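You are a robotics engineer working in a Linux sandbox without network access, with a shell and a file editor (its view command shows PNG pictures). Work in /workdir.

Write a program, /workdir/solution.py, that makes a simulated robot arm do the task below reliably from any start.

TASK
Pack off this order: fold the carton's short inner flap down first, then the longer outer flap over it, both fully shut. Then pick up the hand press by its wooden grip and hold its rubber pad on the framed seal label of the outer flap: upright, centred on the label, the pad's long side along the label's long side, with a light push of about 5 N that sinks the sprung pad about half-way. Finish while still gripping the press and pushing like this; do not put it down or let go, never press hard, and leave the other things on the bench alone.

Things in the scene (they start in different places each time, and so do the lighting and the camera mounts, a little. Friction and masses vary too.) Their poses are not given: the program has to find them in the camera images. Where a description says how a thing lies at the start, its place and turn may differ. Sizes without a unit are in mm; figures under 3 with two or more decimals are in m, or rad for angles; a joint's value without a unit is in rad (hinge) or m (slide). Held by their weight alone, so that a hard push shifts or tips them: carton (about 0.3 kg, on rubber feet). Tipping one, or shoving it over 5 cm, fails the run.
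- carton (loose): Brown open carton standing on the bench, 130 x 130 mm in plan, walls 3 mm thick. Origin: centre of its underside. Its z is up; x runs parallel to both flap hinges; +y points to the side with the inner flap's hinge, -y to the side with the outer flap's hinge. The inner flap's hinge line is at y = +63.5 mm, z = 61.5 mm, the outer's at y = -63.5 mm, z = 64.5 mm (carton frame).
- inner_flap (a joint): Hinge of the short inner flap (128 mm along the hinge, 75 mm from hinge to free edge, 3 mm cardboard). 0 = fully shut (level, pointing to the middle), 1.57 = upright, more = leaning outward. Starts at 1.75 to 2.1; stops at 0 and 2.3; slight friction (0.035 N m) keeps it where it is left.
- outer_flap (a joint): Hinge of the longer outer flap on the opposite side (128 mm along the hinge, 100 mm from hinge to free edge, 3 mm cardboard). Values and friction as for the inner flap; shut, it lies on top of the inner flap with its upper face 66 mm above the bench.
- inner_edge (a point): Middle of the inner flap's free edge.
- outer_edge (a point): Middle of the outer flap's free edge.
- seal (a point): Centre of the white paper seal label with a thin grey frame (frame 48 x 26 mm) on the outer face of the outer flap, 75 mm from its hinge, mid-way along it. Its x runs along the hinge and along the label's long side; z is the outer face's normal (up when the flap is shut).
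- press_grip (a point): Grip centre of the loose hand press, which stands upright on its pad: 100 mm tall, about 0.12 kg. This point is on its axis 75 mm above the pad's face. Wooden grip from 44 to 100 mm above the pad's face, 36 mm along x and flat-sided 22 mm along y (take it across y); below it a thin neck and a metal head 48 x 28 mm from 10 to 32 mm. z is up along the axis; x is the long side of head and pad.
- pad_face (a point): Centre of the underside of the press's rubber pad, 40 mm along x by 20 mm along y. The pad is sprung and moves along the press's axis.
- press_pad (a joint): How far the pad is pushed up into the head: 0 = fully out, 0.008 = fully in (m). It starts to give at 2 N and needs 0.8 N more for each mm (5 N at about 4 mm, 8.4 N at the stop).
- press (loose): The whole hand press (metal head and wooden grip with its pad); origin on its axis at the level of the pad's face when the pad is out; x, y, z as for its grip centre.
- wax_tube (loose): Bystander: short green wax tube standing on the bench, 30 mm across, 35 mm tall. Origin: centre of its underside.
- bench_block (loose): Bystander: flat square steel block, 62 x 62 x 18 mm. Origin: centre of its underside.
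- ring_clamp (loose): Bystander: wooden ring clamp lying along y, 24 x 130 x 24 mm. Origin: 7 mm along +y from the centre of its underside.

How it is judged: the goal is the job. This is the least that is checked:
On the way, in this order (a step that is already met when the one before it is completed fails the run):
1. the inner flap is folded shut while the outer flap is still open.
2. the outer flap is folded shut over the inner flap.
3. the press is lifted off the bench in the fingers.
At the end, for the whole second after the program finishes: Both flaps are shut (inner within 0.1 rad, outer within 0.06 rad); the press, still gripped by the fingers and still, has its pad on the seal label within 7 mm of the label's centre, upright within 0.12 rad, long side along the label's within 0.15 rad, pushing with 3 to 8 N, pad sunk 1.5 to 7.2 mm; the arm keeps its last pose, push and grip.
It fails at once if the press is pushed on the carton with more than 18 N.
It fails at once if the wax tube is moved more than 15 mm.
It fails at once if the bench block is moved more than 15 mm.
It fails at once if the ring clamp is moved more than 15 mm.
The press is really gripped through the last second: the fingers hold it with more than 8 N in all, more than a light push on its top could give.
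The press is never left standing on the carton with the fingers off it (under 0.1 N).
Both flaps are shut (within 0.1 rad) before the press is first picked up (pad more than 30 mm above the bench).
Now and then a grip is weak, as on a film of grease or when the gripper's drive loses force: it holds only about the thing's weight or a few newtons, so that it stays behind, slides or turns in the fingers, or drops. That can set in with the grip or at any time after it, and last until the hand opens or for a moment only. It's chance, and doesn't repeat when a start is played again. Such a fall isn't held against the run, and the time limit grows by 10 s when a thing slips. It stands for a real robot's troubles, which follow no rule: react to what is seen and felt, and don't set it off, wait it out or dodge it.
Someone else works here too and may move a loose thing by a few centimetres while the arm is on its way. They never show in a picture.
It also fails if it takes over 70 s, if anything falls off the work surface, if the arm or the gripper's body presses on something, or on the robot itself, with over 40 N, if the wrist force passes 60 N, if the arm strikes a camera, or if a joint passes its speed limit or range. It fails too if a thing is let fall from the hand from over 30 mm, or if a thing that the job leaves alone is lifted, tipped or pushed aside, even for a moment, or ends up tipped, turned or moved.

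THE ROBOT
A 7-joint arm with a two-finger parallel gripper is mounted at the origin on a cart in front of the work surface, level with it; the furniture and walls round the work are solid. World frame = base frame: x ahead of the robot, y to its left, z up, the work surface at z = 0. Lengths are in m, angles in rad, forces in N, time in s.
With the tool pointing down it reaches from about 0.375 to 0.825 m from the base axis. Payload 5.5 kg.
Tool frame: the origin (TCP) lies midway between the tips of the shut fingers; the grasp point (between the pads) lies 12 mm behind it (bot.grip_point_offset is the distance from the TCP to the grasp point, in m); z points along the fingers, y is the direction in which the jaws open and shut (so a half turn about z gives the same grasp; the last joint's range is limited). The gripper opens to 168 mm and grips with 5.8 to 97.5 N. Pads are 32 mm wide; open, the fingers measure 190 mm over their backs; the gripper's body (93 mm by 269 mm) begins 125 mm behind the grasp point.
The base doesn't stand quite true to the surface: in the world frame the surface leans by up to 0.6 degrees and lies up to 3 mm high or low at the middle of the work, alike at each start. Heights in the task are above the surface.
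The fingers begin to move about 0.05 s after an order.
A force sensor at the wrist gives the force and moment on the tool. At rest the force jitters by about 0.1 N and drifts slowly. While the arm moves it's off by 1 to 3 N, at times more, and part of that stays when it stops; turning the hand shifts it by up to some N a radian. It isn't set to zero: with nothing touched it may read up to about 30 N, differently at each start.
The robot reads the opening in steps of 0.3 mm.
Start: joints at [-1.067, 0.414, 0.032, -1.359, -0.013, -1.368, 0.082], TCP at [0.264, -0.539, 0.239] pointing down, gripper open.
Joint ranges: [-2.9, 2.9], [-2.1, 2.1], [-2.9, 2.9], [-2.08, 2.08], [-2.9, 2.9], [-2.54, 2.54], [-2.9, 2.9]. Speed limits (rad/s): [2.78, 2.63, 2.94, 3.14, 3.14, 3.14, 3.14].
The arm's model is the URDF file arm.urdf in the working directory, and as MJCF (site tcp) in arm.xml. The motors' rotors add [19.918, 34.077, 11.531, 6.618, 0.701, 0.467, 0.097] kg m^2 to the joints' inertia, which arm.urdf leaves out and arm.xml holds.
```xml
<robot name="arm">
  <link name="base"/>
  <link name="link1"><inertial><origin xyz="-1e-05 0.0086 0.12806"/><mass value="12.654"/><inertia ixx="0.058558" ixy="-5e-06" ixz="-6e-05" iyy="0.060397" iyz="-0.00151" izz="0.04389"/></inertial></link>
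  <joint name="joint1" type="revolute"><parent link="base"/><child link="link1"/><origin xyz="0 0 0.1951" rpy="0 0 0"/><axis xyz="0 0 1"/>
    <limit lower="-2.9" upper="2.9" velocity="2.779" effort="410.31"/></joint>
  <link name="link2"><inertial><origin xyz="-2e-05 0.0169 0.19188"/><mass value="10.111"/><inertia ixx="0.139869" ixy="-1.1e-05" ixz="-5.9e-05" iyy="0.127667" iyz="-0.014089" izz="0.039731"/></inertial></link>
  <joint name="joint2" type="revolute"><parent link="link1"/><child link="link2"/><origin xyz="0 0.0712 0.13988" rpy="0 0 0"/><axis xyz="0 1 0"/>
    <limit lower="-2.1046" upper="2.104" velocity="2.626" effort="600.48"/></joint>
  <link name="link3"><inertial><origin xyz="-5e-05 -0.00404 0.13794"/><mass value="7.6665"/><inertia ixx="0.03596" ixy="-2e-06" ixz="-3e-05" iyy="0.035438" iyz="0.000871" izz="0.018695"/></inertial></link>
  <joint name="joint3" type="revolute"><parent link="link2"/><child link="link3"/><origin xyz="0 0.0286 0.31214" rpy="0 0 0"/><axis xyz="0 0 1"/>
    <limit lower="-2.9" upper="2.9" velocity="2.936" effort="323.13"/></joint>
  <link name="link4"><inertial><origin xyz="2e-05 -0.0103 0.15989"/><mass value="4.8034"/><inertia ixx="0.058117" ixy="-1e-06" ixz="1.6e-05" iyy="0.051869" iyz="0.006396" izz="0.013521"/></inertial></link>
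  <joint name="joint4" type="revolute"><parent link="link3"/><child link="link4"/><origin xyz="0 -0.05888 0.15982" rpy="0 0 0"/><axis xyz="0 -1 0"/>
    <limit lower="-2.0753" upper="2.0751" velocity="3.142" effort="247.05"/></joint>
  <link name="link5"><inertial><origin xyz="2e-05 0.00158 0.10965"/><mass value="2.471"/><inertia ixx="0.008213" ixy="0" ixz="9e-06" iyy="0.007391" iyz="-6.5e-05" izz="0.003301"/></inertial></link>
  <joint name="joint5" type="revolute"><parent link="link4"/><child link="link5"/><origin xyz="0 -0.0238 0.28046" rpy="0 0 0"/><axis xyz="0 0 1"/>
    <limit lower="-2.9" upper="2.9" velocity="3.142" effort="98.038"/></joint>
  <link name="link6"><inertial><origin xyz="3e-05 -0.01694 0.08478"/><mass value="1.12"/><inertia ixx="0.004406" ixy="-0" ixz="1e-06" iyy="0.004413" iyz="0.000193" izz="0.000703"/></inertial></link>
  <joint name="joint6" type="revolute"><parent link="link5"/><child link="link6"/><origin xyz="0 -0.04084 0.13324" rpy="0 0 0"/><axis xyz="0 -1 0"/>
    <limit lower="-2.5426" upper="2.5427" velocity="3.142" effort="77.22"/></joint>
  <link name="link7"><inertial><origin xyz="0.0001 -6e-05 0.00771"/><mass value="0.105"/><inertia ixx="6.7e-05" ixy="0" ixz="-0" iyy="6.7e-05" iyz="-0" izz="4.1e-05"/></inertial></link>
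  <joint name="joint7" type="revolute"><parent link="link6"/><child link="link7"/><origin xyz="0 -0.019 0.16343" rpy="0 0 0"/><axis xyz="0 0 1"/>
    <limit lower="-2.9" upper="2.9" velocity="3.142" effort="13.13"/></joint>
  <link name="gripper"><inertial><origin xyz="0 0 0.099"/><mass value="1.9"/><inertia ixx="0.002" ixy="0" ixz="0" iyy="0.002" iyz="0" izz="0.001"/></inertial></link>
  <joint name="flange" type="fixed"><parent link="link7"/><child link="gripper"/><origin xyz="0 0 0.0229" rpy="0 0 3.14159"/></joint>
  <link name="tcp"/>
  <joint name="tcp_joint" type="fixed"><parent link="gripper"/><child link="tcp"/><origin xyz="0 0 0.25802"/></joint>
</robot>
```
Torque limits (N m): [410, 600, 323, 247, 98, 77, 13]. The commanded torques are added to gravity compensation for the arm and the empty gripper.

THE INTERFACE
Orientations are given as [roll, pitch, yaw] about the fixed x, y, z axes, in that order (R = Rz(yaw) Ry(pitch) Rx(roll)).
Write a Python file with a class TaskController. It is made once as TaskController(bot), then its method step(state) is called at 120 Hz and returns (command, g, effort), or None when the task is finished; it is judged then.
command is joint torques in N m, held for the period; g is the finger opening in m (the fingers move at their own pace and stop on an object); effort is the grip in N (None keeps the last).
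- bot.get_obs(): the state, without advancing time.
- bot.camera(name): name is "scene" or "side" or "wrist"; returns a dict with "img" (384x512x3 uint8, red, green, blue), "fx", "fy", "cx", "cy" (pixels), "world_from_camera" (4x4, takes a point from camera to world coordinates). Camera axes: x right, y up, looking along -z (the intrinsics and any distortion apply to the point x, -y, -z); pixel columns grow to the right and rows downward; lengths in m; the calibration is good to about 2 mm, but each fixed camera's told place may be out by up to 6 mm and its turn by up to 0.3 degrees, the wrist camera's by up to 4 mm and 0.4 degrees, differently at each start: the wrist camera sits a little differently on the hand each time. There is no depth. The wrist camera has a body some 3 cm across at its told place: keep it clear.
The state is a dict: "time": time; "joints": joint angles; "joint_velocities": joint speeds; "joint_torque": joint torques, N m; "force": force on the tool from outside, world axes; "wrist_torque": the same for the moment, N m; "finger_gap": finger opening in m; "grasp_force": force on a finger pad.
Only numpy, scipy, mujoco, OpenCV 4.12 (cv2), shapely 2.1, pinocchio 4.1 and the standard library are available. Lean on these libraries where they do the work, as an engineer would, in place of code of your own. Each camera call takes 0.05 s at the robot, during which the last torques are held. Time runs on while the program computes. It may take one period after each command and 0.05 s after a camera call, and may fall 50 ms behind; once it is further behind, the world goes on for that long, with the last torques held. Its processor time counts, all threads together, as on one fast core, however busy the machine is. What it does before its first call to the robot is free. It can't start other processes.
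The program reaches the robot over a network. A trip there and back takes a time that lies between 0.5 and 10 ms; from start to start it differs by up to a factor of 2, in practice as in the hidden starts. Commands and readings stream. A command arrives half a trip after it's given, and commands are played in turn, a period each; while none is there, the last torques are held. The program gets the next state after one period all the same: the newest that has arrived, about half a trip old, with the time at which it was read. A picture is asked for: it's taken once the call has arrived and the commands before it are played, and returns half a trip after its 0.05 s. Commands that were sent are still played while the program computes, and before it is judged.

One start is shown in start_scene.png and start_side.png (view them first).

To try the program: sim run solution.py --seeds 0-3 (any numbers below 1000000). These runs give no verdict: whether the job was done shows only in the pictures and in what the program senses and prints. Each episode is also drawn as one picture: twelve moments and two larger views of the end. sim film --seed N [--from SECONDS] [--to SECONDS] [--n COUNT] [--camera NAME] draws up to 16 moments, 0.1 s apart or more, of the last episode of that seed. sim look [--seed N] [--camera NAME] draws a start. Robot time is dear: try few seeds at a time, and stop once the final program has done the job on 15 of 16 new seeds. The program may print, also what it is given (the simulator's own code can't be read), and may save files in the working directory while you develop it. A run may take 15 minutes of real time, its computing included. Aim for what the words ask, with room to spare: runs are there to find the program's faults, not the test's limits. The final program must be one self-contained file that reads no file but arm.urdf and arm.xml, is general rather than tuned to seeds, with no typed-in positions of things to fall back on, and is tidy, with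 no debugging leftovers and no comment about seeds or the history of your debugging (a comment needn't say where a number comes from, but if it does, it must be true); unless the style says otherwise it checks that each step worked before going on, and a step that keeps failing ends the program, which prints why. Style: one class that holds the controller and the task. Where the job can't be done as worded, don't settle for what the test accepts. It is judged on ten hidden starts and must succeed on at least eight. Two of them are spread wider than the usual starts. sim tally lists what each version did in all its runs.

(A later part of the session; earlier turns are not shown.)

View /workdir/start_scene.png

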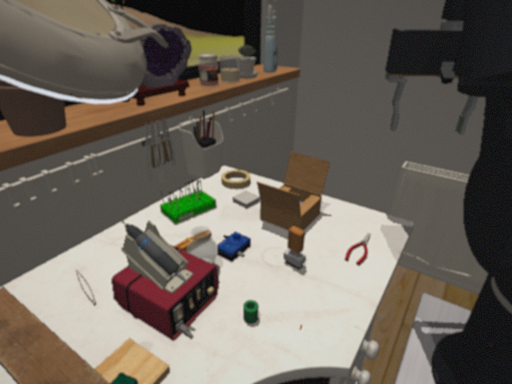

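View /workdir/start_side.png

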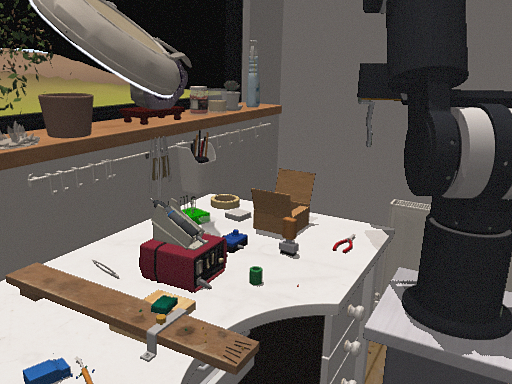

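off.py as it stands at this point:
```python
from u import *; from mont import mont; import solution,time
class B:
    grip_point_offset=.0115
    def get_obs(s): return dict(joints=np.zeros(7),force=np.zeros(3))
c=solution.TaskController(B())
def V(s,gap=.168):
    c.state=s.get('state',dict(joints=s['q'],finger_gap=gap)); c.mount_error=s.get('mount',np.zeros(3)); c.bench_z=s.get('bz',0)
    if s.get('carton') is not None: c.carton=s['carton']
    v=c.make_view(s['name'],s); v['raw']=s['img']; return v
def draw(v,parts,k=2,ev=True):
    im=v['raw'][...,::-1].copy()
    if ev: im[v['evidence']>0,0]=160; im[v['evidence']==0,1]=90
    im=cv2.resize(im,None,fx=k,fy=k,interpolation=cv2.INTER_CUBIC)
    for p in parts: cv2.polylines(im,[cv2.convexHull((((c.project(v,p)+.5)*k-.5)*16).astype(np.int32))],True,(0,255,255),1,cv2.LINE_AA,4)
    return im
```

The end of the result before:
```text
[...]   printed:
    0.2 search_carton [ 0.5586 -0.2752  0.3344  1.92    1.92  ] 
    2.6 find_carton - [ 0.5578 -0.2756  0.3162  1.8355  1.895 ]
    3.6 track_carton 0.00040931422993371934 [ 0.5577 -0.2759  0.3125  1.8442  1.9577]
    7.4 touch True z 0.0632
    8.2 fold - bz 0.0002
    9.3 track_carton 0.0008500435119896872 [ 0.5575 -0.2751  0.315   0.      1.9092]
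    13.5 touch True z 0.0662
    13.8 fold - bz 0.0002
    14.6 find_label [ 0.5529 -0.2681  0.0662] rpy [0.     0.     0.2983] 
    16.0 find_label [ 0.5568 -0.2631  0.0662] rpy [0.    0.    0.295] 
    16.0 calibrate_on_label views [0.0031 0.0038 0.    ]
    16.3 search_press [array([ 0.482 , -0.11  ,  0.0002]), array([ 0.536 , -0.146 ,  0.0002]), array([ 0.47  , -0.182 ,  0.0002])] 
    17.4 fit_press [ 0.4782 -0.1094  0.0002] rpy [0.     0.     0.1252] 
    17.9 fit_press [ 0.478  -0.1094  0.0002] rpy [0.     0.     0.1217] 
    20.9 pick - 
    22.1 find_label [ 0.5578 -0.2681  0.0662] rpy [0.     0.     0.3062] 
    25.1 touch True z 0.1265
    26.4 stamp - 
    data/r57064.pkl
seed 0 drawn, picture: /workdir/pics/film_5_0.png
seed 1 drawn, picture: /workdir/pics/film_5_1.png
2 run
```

```bash
cd /workdir; python3 -c "import matplotlib" ; python3 -c "
from off import *
ims=[]
for f in ('data/r95482.pkl','data/r57064.pkl'):
  log,sh=pickle.load(open(f,'rb'))
  w=[s for s in sh if s['name']=='wrist']
  ims+=[s['img'][90:310,140:370,::-1] for s in [w[3]]+w[-7:]]
mont(ims,'m1.png',4,2.1)
for l in log[::6]:
  if 5.5<l['time']<7.7 or 12.6<l['time']<13.7 or 18.9<l['time']<20.8 or 23<l['time']<25.6: print(round(l['time'],2),fk(l['joints'])[:3,3],((fk(l['q_ref'])-fk(l['joints']))[:3,3]*1e3).round(2),l['force'].round(1),l['wrist_torque'].round(2),round(l['finger_gap'],4),round(l['grasp_force'],1))
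"
```

View /workdir/m1.png

View /workdir/pics/film_5_0.png

```text
5.52 [ 0.5449 -0.2369  0.1011] [ 0.29 -0.14  0.01] [ 0.9 -4.4  0.1] [-0.06  0.09 -0.07] 0.0006 0.5
5.57 [ 0.5463 -0.2409  0.097 ] [ 0.22 -0.12  0.03] [ 2.7 -4.2 -0.3] [-0.12  0.1  -0.07] 0.0006 0.5
5.62 [ 0.5474 -0.2443  0.0929] [ 0.14 -0.1   0.02] [ 0.8 -4.2 -1.2] [-0.18  0.09 -0.07] 0.0006 0.5
5.67 [ 0.5483 -0.2469  0.0889] [ 0.07 -0.08  0.01] [ 1.2 -5.4 -1.5] [-0.21  0.08 -0.07] 0.0006 0.4
5.72 [ 0.549  -0.2491  0.0851] [ 0.05  0.04 -0.01] [ 0.7 -5.  -2.3] [-0.21  0.03 -0.07] 0.0006 0.4
5.77 [ 0.5496 -0.2507  0.0817] [-0.01  0.15 -0.06] [ 0.9 -4.6 -2.1] [-0.21  0.1  -0.07] 0.0006 0.4
5.82 [ 0.55   -0.2519  0.0788] [-0.08  0.19 -0.17] [ 0.4 -4.8 -2.4] [-0.19  0.16 -0.08] 0.0006 0.4
5.87 [ 0.5503 -0.2526  0.0764] [-0.1  0.2 -0.2] [ 1.1 -4.8 -1.9] [-0.19  0.12 -0.07] 0.0006 0.3
5.92 [ 0.5504 -0.2531  0.0745] [-0.13  0.19 -0.19] [ 0.7 -4.5 -2.3] [-0.2   0.09 -0.08] 0.0006 0.3
5.97 [ 0.5505 -0.2534  0.0731] [-0.12  0.19 -0.16] [ 0.5 -4.7 -2.3] [-0.19  0.06 -0.07] 0.0006 0.3
6.02 [ 0.5506 -0.2536  0.0722] [-0.13  0.19 -0.13] [ 1.  -4.3 -2.1] [-0.18  0.04 -0.07] 0.0006 0.3
6.07 [ 0.5506 -0.2536  0.0718] [-0.14  0.14 -0.13] [ 1.1 -4.6 -1.9] [-0.15  0.06 -0.07] 0.0006 0.3
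6.12 [ 0.5506 -0.2536  0.0717] [-0.13  0.1  -0.16] [ 1.1 -4.4 -2.1] [-0.16  0.04 -0.07] 0.0006 0.3
6.17 [ 0.5506 -0.2536  0.0717] [-0.13  0.11 -0.18] [ 1.  -4.6 -2. ] [-0.15  0.05 -0.07] 0.0006 0.2
6.22 [ 0.5506 -0.2536  0.0717] [-0.13  0.11 -0.18] [ 1.  -4.5 -1.9] [-0.14  0.05 -0.07] 0.0006 0.2
6.27 [ 0.5506 -0.2536  0.0717] [-0.13  0.11 -0.18] [ 0.9 -4.4 -1.9] [-0.14  0.05 -0.07] 0.0006 0.2
6.32 [ 0.5506 -0.2536  0.0717] [-0.13  0.1  -0.18] [ 1.  -4.6 -2. ] [-0.14  0.05 -0.07] 0.0006 0.2
6.37 [ 0.5506 -0.2536  0.0717] [-0.14  0.1  -0.18] [ 0.9 -4.6 -1.9] [-0.14  0.05 -0.07] 0.0006 0.2
6.42 [ 0.5506 -0.2536  0.0713] [-0.06  0.08 -0.17] [ 1.3 -4.2 -1.6] [-0.13 -0.04 -0.06] 0.0006 0.3
6.47 [ 0.5505 -0.2536  0.0706] [0.   0.05 0.05] [ 1.4 -4.3 -2. ] [-0.13 -0.06 -0.07] 0.0006 0.3
6.52 [ 0.5504 -0.2535  0.0701] [0.08 0.02 0.18] [ 1.4 -4.6 -1.8] [-0.13 -0.07 -0.07] 0.0006 0.3
6.57 [ 0.5504 -0.2535  0.0697] [0.09 0.01 0.19] [ 1.5 -4.3 -1.6] [-0.15 -0.06 -0.07] 0.0006 0.3
6.62 [ 0.5504 -0.2536  0.0693] [0.11 0.03 0.15] [ 1.4 -4.5 -1.8] [-0.17 -0.03 -0.07] 0.0006 0.3
6.67 [ 0.5504 -0.2535  0.069 ] [0.1  0.02 0.09] [ 1.2 -4.7 -1.4] [-0.16 -0.01 -0.07] 0.0006 0.3
6.72 [ 0.5505 -0.2536  0.0686] [0.08 0.03 0.05] [ 1.1 -4.9 -1.5] [-0.16  0.   -0.07] 0.0006 0.3
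6.77 [ 0.5505 -0.2536  0.0683] [0.07 0.03 0.04] [ 1.2 -4.7 -1.6] [-0.17  0.   -0.07] 0.0006 0.3
6.82 [ 0.5505 -0.2536  0.0679] [0.07 0.02 0.03] [ 1.4 -4.5 -2.1] [-0.18 -0.   -0.07] 0.0006 0.3
6.87 [ 0.5505 -0.2536  0.0675] [0.06 0.03 0.01] [ 1.4 -4.4 -1.8] [-0.17  0.01 -0.07] 0.0006 0.3
6.92 [ 0.5505 -0.2536  0.0671] [0.06 0.04 0.01] [ 1.  -4.4 -1.9] [-0.18  0.   -0.07] 0.0006 0.3
6.97 [ 0.5505 -0.2536  0.0667] [ 0.05  0.03 -0.01] [ 1.1 -4.4 -1.6] [-0.18  0.02 -0.08] 0.0006 0.3
7.02 [ 0.5505 -0.2536  0.0663] [ 0.04  0.04 -0.02] [ 1.4 -4.6 -1.7] [-0.18  0.02 -0.08] 0.0006 0.3
7.07 [ 0.5505 -0.2536  0.0659] [ 0.04  0.05 -0.01] [ 1.5 -4.7 -1.8] [-0.18 -0.   -0.07] 0.0006 0.3
7.12 [ 0.5505 -0.2536  0.0655] [ 0.03  0.05 -0.01] [ 1.  -4.3 -1.5] [-0.18  0.   -0.07] 0.0006 0.3
7.17 [ 0.5505 -0.2536  0.0651] [ 0.02  0.05 -0.01] [ 1.2 -4.5 -1.9] [-0.18 -0.   -0.08] 0.0006 0.3
7.22 [ 0.5506 -0.2536  0.0647] [ 0.01  0.05 -0.03] [ 1.3 -4.5 -1.8] [-0.19  0.   -0.08] 0.0006 0.3
7.27 [ 0.5505 -0.2536  0.0643] [ 0.02  0.06 -0.02] [ 1.3 -5.  -1.9] [-0.2   0.   -0.07] 0.0006 0.3
7.32 [ 0.5506 -0.2536  0.0639] [ 0.    0.06 -0.02] [ 1.1 -5.  -1.6] [-0.19  0.   -0.07] 0.0006 0.3
7.37 [ 0.5506 -0.2536  0.0635] [ 0.01  0.05 -0.02] [ 0.9 -4.8 -1.5] [-0.19 -0.   -0.07] 0.0006 0.3
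7.42 [ 0.5506 -0.2536  0.0632] [-0.01  0.07  0.  ] [ 0.6 -4.2  5.4] [ 0.04  0.07 -0.07] 0.0006 4.0
7.47 [ 0.5506 -0.2536  0.0631] [0.   0.08 0.08] [ 1.1 -3.9  6.2] [ 0.11  0.   -0.07] 0.0006 4.4
7.52 [ 0.5505 -0.2537  0.064 ] [0.06 0.12 0.37] [ 0.9 -4.3 -4.5] [-0.03  0.04 -0.06] 0.0006 0.0
7.57 [ 0.5504 -0.2537  0.0678] [0.19 0.15 0.48] [ 0.5 -4.7 -5.6] [-0.03  0.04 -0.07] 0.0006 0.0
7.62 [ 0.5503 -0.2537  0.0752] [0.25 0.18 0.36] [ 0.3 -4.5 -6.2] [-0.02  0.05 -0.07] 0.0006 0.0
7.67 [ 0.5504 -0.2538  0.0861] [0.21 0.21 0.17] [ 0.6 -6.2 -5.1] [-0.02  0.04 -0.07] 0.0006 0.0
12.62 [ 0.5583 -0.2783  0.0729] [0.2 0.2 0.2] [ 1.4 -3.8 -1.8] [ 0.07  0.01 -0.07] 0.0006 0.1
12.67 [ 0.5583 -0.2783  0.0725] [0.21 0.22 0.17] [ 1.2 -3.8 -1.7] [ 0.06  0.03 -0.07] 0.0006 0.1
12.72 [ 0.5583 -0.2783  0.0722] [0.19 0.22 0.1 ] [ 0.9 -4.  -1.6] [ 0.05  0.05 -0.07] 0.0006 0.1
12.77 [ 0.5583 -0.2783  0.0719] [0.18 0.22 0.06] [ 0.7 -4.  -1.7] [ 0.06  0.07 -0.06] 0.0006 0.1
12.82 [ 0.5583 -0.2784  0.0715] [0.16 0.23 0.02] [ 1.1 -3.8 -1.8] [ 0.05  0.06 -0.07] 0.0006 0.1
12.87 [ 0.5584 -0.2783  0.0711] [0.14 0.16 0.03] [ 1.  -4.2 -2.1] [-0.04  0.12 -0.06] 0.0006 0.1
12.92 [ 0.5584 -0.2782  0.0707] [0.07 0.04 0.03] [ 1.1 -4.2 -1.7] [-0.07  0.09 -0.06] 0.0006 0.1
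12.97 [ 0.5585 -0.2781  0.0703] [ 0.02 -0.02  0.03] [ 1.  -4.1 -1.9] [-0.07  0.1  -0.07] 0.0006 0.1
13.02 [ 0.5585 -0.2781  0.0699] [ 0.01 -0.05  0.02] [ 0.8 -4.5 -2. ] [-0.05  0.11 -0.07] 0.0006 0.1
13.07 [ 0.5585 -0.2781  0.0695] [ 0.02 -0.05  0.01] [ 0.9 -4.2 -1.9] [-0.02  0.12 -0.07] 0.0006 0.1
13.12 [ 0.5585 -0.2781  0.0691] [ 0.03 -0.06  0.01] [ 0.9 -3.7 -1.9] [ 0.02  0.11 -0.07] 0.0006 0.1
13.17 [ 0.5585 -0.2781  0.0687] [ 0.04 -0.06  0.02] [ 0.8 -3.6 -1.8] [ 0.03  0.09 -0.06] 0.0006 0.1
13.22 [ 0.5585 -0.2781  0.0683] [ 0.   -0.06  0.01] [ 1.3 -4.1 -1.6] [ 0.04  0.09 -0.06] 0.0006 0.1
13.27 [ 0.5585 -0.2781  0.0679] [-0.   -0.05  0.01] [ 1.2 -3.5 -2. ] [ 0.04  0.08 -0.07] 0.0006 0.1
13.32 [ 0.5585 -0.2781  0.0675] [-0.   -0.05 -0.  ] [ 1.2 -3.5 -2. ] [ 0.05  0.07 -0.06] 0.0006 0.1
13.37 [ 0.5585 -0.2781  0.0671] [-0.02 -0.04 -0.01] [ 1.1 -3.7 -1.7] [ 0.05  0.09 -0.06] 0.0006 0.1
13.42 [ 0.5585 -0.2781  0.0667] [-0.02 -0.04  0.01] [ 1. -4. -2.] [ 0.06  0.07 -0.06] 0.0006 0.1
13.47 [ 0.5585 -0.2781  0.0663] [-0.02 -0.05  0.01] [ 1.  -3.9 -1.1] [ 0.09  0.06 -0.06] 0.0006 0.6
13.52 [ 0.5586 -0.2781  0.0662] [-0.03 -0.03  0.08] [ 0.4 -2.7  5.5] [ 0.35  0.19 -0.05] 0.0006 3.7
13.57 [ 0.5586 -0.2781  0.0677] [-0.06 -0.03  0.46] [ 1.4 -4.5 -5.3] [-0.04  0.01 -0.07] 0.0006 0.0
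13.62 [ 0.5586 -0.2781  0.0737] [-0.1  -0.01  0.44] [ 0.8 -4.6 -5.3] [-0.02  0.04 -0.07] 0.0006 0.0
13.67 [ 0.5587 -0.2781  0.0829] [-0.14  0.01  0.14] [ 2.3 -4.  -2.9] [-0.02  0.03 -0.06] 0.0006 0.0
18.93 [ 0.4781 -0.1094  0.0638] [-0.07 -0.03 -0.09] [ 1.7 -4.4 -2.4] [-0.02 -0.   -0.07] 0.0561 0.0
18.98 [ 0.4781 -0.1094  0.0638] [-0.05 -0.03 -0.09] [ 1.1 -4.4 -2.4] [-0.01  0.06 -0.07] 0.0561 0.0
19.02 [ 0.4781 -0.1094  0.0638] [-0.06 -0.02 -0.1 ] [ 1.2 -4.4 -2.2] [-0.01  0.03 -0.07] 0.0561 0.0
19.12 [ 0.4781 -0.1094  0.0638] [-0.07 -0.03 -0.1 ] [ 1.1 -4.5 -2.5] [-0.02  0.03 -0.07] 0.0561 0.0
19.18 [ 0.4781 -0.1094  0.0638] [-0.07 -0.02 -0.1 ] [ 1.3 -4.5 -2.4] [-0.02  0.04 -0.07] 0.0558 0.0
19.23 [ 0.4781 -0.1094  0.0638] [-0.06 -0.02 -0.1 ] [ 1.3 -4.5 -2.5] [-0.02  0.04 -0.07] 0.0499 0.0
19.27 [ 0.4781 -0.1094  0.0638] [-0.06 -0.03 -0.1 ] [ 1.3 -4.5 -2.5] [-0.02  0.04 -0.07] 0.0409 0.0
19.32 [ 0.4781 -0.1094  0.0638] [-0.06 -0.02 -0.1 ] [ 1.3 -4.5 -2.5] [-0.03  0.04 -0.07] 0.0305 0.0
19.38 [ 0.4781 -0.1094  0.0638] [-0.06 -0.02 -0.1 ] [ 1.1 -4.9 -2. ] [-0.09  0.06 -0.08] 0.022 45.3
19.43 [ 0.4781 -0.1094  0.0638] [-0.06 -0.02 -0.1 ] [ 1.4 -4.6 -1.9] [-0.06  0.04 -0.06] 0.022 44.8
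19.48 [ 0.4781 -0.1094  0.0638] [-0.07 -0.02 -0.1 ] [ 1.4 -4.5 -2. ] [-0.06  0.04 -0.05] 0.022 44.8
19.52 [ 0.4781 -0.1094  0.0638] [-0.06 -0.02 -0.11] [ 1.3 -4.8 -2. ] [-0.07  0.03 -0.06] 0.022 44.8
19.57 [ 0.4781 -0.1094  0.0638] [-0.07 -0.02 -0.1 ] [ 1.4 -4.6 -1.9] [-0.07  0.04 -0.06] 0.022 44.8
19.62 [ 0.4781 -0.1094  0.0638] [-0.06 -0.02 -0.1 ] [ 1.3 -4.7 -2. ] [-0.06  0.04 -0.06] 0.022 44.8
19.68 [ 0.4781 -0.1094  0.0638] [-0.07 -0.02 -0.1 ] [ 1.2 -4.6 -1.9] [-0.06  0.04 -0.06] 0.022 44.8
19.73 [ 0.4781 -0.1094  0.0638] [-0.06 -0.02 -0.1 ] [ 1.2 -4.5 -2. ] [-0.06  0.04 -0.05] 0.022 44.8
19.77 [ 0.4781 -0.1094  0.0638] [-0.07 -0.02 -0.11] [ 1.3 -4.6 -2.1] [-0.06  0.04 -0.06] 0.022 44.8
19.82 [ 0.4781 -0.1094  0.0638] [-0.07 -0.02 -0.1 ] [ 1.3 -4.6 -2. ] [-0.06  0.04 -0.05] 0.022 44.8
20.03 [ 0.4781 -0.1094  0.0638] [-0.06 -0.02 -0.1 ] [ 1.3 -4.6 -1.9] [-0.07  0.04 -0.05] 0.022 44.8
20.08 [ 0.4781 -0.1094  0.0638] [-0.06 -0.02  0.03] [ 1.6 -4.8 -4.8] [-0.11 -0.03 -0.06] 0.022 44.8
20.13 [ 0.478  -0.1093  0.0657] [ 0.05 -0.11  0.29] [ 0.6 -4.  -6.8] [-0.02  0.05 -0.07] 0.022 44.8
20.18 [ 0.4779 -0.1093  0.0716] [ 0.13 -0.09  0.26] [ 1.  -4.  -6.6] [-0.02  0.05 -0.06] 0.022 44.8
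20.23 [ 0.4779 -0.1093  0.0816] [ 0.09 -0.12  0.09] [ 1.7 -2.6 -6. ] [-0.02  0.05 -0.06] 0.022 44.8
20.28 [ 0.478  -0.1092  0.0948] [-0.02 -0.15 -0.11] [ 0.5 -3.5 -5.3] [-0.    0.04 -0.06] 0.022 44.8
20.33 [ 0.4781 -0.1093  0.1098] [-0.1  -0.13 -0.22] [ 1.3 -5.  -3.6] [-0.01  0.03 -0.06] 0.022 44.8
20.38 [ 0.4781 -0.1093  0.1246] [-0.13 -0.1  -0.23] [ 2.1 -5.3 -1.6] [-0.02  0.03 -0.07] 0.022 44.8
20.43 [ 0.4781 -0.1094  0.1376] [-0.11 -0.02 -0.17] [ 2.2 -3.1 -2.1] [-0.02  0.04 -0.07] 0.022 44.8
20.48 [ 0.4781 -0.1094  0.1472] [-0.05  0.04 -0.06] [ 1.6 -4.4 -1.2] [-0.02  0.03 -0.06] 0.022 44.8
20.53 [ 0.478  -0.1095  0.1529] [-0.    0.07  0.08] [ 1.5 -4.   0.2] [-0.03  0.03 -0.07] 0.022 44.8
20.58 [ 0.478  -0.1094  0.1548] [0.06 0.01 0.24] [ 1.2 -4.7 -1.7] [-0.01  0.02 -0.07] 0.022 44.8
20.63 [ 0.4779 -0.1094  0.1549] [0.11 0.   0.33] [ 1.4 -4.5 -3.7] [-0.02  0.03 -0.07] 0.022 44.8
20.68 [ 0.4779 -0.1094  0.1549] [ 0.11 -0.    0.33] [ 1.3 -4.4 -3.4] [-0.01  0.04 -0.07] 0.022 44.8
20.73 [ 0.4779 -0.1094  0.1549] [ 0.11 -0.    0.33] [ 1.4 -4.5 -3.4] [-0.02  0.03 -0.07] 0.022 44.8
23.04 [ 0.558  -0.2682  0.1367] [-0.11  0.09 -0.02] [ 1.2 -4.1 -3.5] [-0.04  0.02 -0.07] 0.022 44.8
23.09 [ 0.558  -0.2682  0.1367] [-0.11  0.09 -0.02] [ 1.1 -4.  -3.5] [-0.02  0.04 -0.07] 0.022 44.8
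23.19 [ 0.558  -0.2682  0.1367] [-0.11  0.08 -0.02] [ 1.1 -4.  -3.5] [-0.02  0.04 -0.07] 0.022 44.8
23.24 [ 0.5579 -0.2682  0.1367] [-0.11  0.08 -0.02] [ 1.2 -4.  -3.4] [-0.02  0.02 -0.06] 0.022 44.8
23.29 [ 0.558  -0.2682  0.1367] [-0.12  0.08 -0.02] [ 1.2 -4.  -3.4] [-0.02  0.04 -0.07] 0.022 44.8
23.34 [ 0.5579 -0.2682  0.1367] [-0.11  0.08 -0.02] [ 1.  -4.  -3.4] [-0.02  0.03 -0.06] 0.022 44.8
23.39 [ 0.558  -0.2682  0.1367] [-0.11  0.09 -0.11] [ 1.1 -4.  -3.2] [-0.02  0.04 -0.06] 0.022 44.8
23.44 [ 0.5579 -0.2682  0.1365] [-0.02  0.05 -0.24] [ 1.2 -4.1 -3.4] [-0.02  0.02 -0.06] 0.022 44.8
23.49 [ 0.5576 -0.2681  0.1362] [ 0.23 -0.05 -0.21] [ 1.3 -4.4 -3.6] [-0.02  0.02 -0.06] 0.022 44.8
23.54 [ 0.5576 -0.268   0.1359] [ 0.27 -0.07 -0.15] [ 1.  -3.8 -3.4] [-0.01  0.04 -0.06] 0.022 44.8
23.59 [ 0.5577 -0.2681  0.1355] [ 0.13 -0.02 -0.09] [ 1.  -4.  -3.3] [-0.02  0.03 -0.06] 0.022 44.8
23.64 [ 0.5578 -0.2681  0.1352] [ 0.07  0.   -0.06] [ 1.  -4.  -3.5] [-0.02  0.02 -0.06] 0.022 44.8
23.69 [ 0.5578 -0.2681  0.1348] [ 0.06  0.02 -0.03] [ 1.3 -3.9 -3.5] [-0.02  0.03 -0.06] 0.022 44.8
23.74 [ 0.5578 -0.2681  0.1345] [ 0.05  0.01 -0.01] [ 1.2 -4.2 -3.5] [-0.02  0.03 -0.07] 0.022 44.8
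23.79 [ 0.5578 -0.2681  0.1342] [ 0.06  0.01 -0.  ] [ 1.2 -4.2 -3.3] [-0.02  0.03 -0.06] 0.022 44.8
23.84 [ 0.5578 -0.2681  0.1339] [0.05 0.01 0.  ] [ 1.2 -4.2 -3.5] [-0.02  0.03 -0.07] 0.022 44.8
23.89 [ 0.5578 -0.2681  0.1336] [0.05 0.02 0.  ] [ 1.4 -4.1 -3.5] [-0.02  0.03 -0.07] 0.022 44.8
23.94 [ 0.5578 -0.2681  0.1333] [0.05 0.02 0.01] [ 1.6 -4.  -3.5] [-0.02  0.02 -0.07] 0.022 44.8
23.99 [ 0.5578 -0.2682  0.133 ] [ 0.05  0.03 -0.  ] [ 1.4 -3.7 -3.5] [-0.02  0.04 -0.07] 0.022 44.8
24.04 [ 0.5578 -0.2682  0.1327] [ 0.03  0.03 -0.01] [ 1.3 -3.8 -3.5] [-0.02  0.04 -0.07] 0.022 44.8
24.09 [ 0.5578 -0.2681  0.1324] [0.04 0.03 0.  ] [ 1.2 -4.  -3.6] [-0.02  0.03 -0.07] 0.022 44.8
24.14 [ 0.5578 -0.2681  0.1321] [ 0.04  0.02 -0.  ] [ 1.1 -3.9 -3.6] [-0.02  0.02 -0.07] 0.022 44.8
24.19 [ 0.5578 -0.2682  0.1318] [0.05 0.03 0.01] [ 1.2 -4.2 -3.3] [-0.02  0.03 -0.06] 0.022 44.8
24.24 [ 0.5578 -0.2681  0.1315] [0.04 0.02 0.01] [ 1.2 -4.2 -3.5] [-0.01  0.04 -0.07] 0.022 44.8
24.29 [ 0.5578 -0.2681  0.1312] [0.05 0.02 0.01] [ 1.3 -4.2 -3.4] [-0.02  0.03 -0.07] 0.022 44.8
24.34 [ 0.5578 -0.2681  0.1309] [0.04 0.02 0.  ] [ 1.3 -4.5 -3.4] [-0.03  0.03 -0.07] 0.022 44.8
24.39 [ 0.5578 -0.2681  0.1306] [ 0.04  0.02 -0.01] [ 1.  -4.2 -3.5] [-0.02  0.04 -0.06] 0.022 44.8
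24.44 [ 0.5578 -0.2681  0.1303] [0.04 0.02 0.01] [ 1.2 -4.1 -3.4] [-0.01  0.04 -0.07] 0.022 44.8
24.49 [ 0.5578 -0.2682  0.13  ] [ 0.03  0.03 -0.04] [ 1.3 -3.8 -1.3] [ 0.04  0.08 -0.07] 0.022 44.8
24.54 [ 0.5578 -0.2682  0.1298] [ 0.03  0.03 -0.08] [ 1.2 -4.  -1.2] [ 0.05  0.09 -0.07] 0.022 44.8
24.59 [ 0.5578 -0.2682  0.1295] [ 0.03  0.03 -0.09] [ 0.9 -4.  -1. ] [ 0.06  0.1  -0.06] 0.022 44.8
24.64 [ 0.5578 -0.2682  0.1292] [ 0.03  0.03 -0.06] [ 1.1 -3.8 -0.8] [ 0.06  0.08 -0.06] 0.022 44.8
24.69 [ 0.5578 -0.2682  0.1289] [ 0.03  0.03 -0.06] [ 1.1 -3.7 -0.4] [ 0.07  0.09 -0.07] 0.022 44.8
24.74 [ 0.5579 -0.2682  0.1285] [ 0.03  0.03 -0.04] [ 1.3 -3.6 -0.1] [ 0.08  0.1  -0.07] 0.022 44.8
24.79 [ 0.5578 -0.2682  0.1283] [ 0.03  0.04 -0.05] [ 1.2 -3.7  0.1] [ 0.09  0.09 -0.07] 0.022 44.8
24.84 [ 0.5578 -0.2682  0.1279] [ 0.03  0.04 -0.05] [ 0.9 -3.7  0.6] [ 0.1   0.1  -0.07] 0.022 44.8
24.89 [ 0.5579 -0.2682  0.1277] [ 0.02  0.03 -0.05] [ 0.9 -3.8  0.7] [ 0.11  0.11 -0.07] 0.022 44.8
24.94 [ 0.5579 -0.2682  0.1273] [ 0.02  0.04 -0.04] [ 1.2 -3.7  0.8] [ 0.1   0.1  -0.06] 0.022 44.8
24.99 [ 0.5578 -0.2682  0.127 ] [ 0.02  0.03 -0.03] [ 1.1 -3.9  1. ] [ 0.08  0.13 -0.06] 0.022 44.8
25.04 [ 0.5579 -0.2681  0.1267] [-0.03 -0.03 -0.03] [ 0.6 -4.6  1.5] [-0.17  0.24 -0.07] 0.022 44.8
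25.09 [ 0.5579 -0.2681  0.1265] [ 0.   -0.01  0.05] [ 0.8 -4.2  0.8] [-0.06  0.12 -0.08] 0.022 44.8
25.14 [ 0.5579 -0.2681  0.1265] [-0.01 -0.    0.03] [ 0.9 -4.   1.3] [-0.    0.17 -0.08] 0.022 44.8
25.19 [ 0.5579 -0.2681  0.1265] [-0.02  0.    0.03] [ 0.9 -4.1  1.4] [ 0.    0.21 -0.07] 0.022 44.8
25.24 [ 0.5579 -0.2681  0.1265] [-0.01  0.    0.02] [ 0.8 -4.   1.5] [ 0.03  0.23 -0.07] 0.022 44.8
25.29 [ 0.5579 -0.2681  0.1265] [-0.02  0.    0.02] [ 0.8 -3.9  1.6] [ 0.02  0.22 -0.07] 0.022 44.8
25.34 [ 0.5579 -0.2681  0.1265] [-0.02 -0.    0.02] [ 0.8 -3.9  1.6] [ 0.02  0.23 -0.07] 0.022 44.8
25.39 [ 0.5579 -0.2681  0.1265] [-0.02 -0.    0.03] [ 0.6 -3.9  1.7] [ 0.03  0.22 -0.07] 0.022 44.8
25.44 [ 0.5579 -0.2681  0.1265] [-0.02  0.    0.02] [ 0.7 -3.9  1.7] [ 0.03  0.22 -0.08] 0.022 44.8
25.49 [ 0.5579 -0.2681  0.1265] [-0.03 -0.    0.02] [ 0.7 -3.9  1.5] [ 0.03  0.22 -0.08] 0.022 44.8
25.54 [ 0.5579 -0.2681  0.1265] [-0.02  0.    0.02] [ 0.7 -4.   1.6] [ 0.03  0.22 -0.08] 0.022 44.8
25.59 [ 0.5579 -0.2681  0.1265] [-0.02  0.01  0.02] [ 0.7 -3.8  1.7] [ 0.03  0.22 -0.07] 0.022 44.8
Traceback (most recent call last):
  File "<string>", line 1, in <module>
    import matplotlib
ModuleNotFoundError: No module named 'matplotlib'
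```

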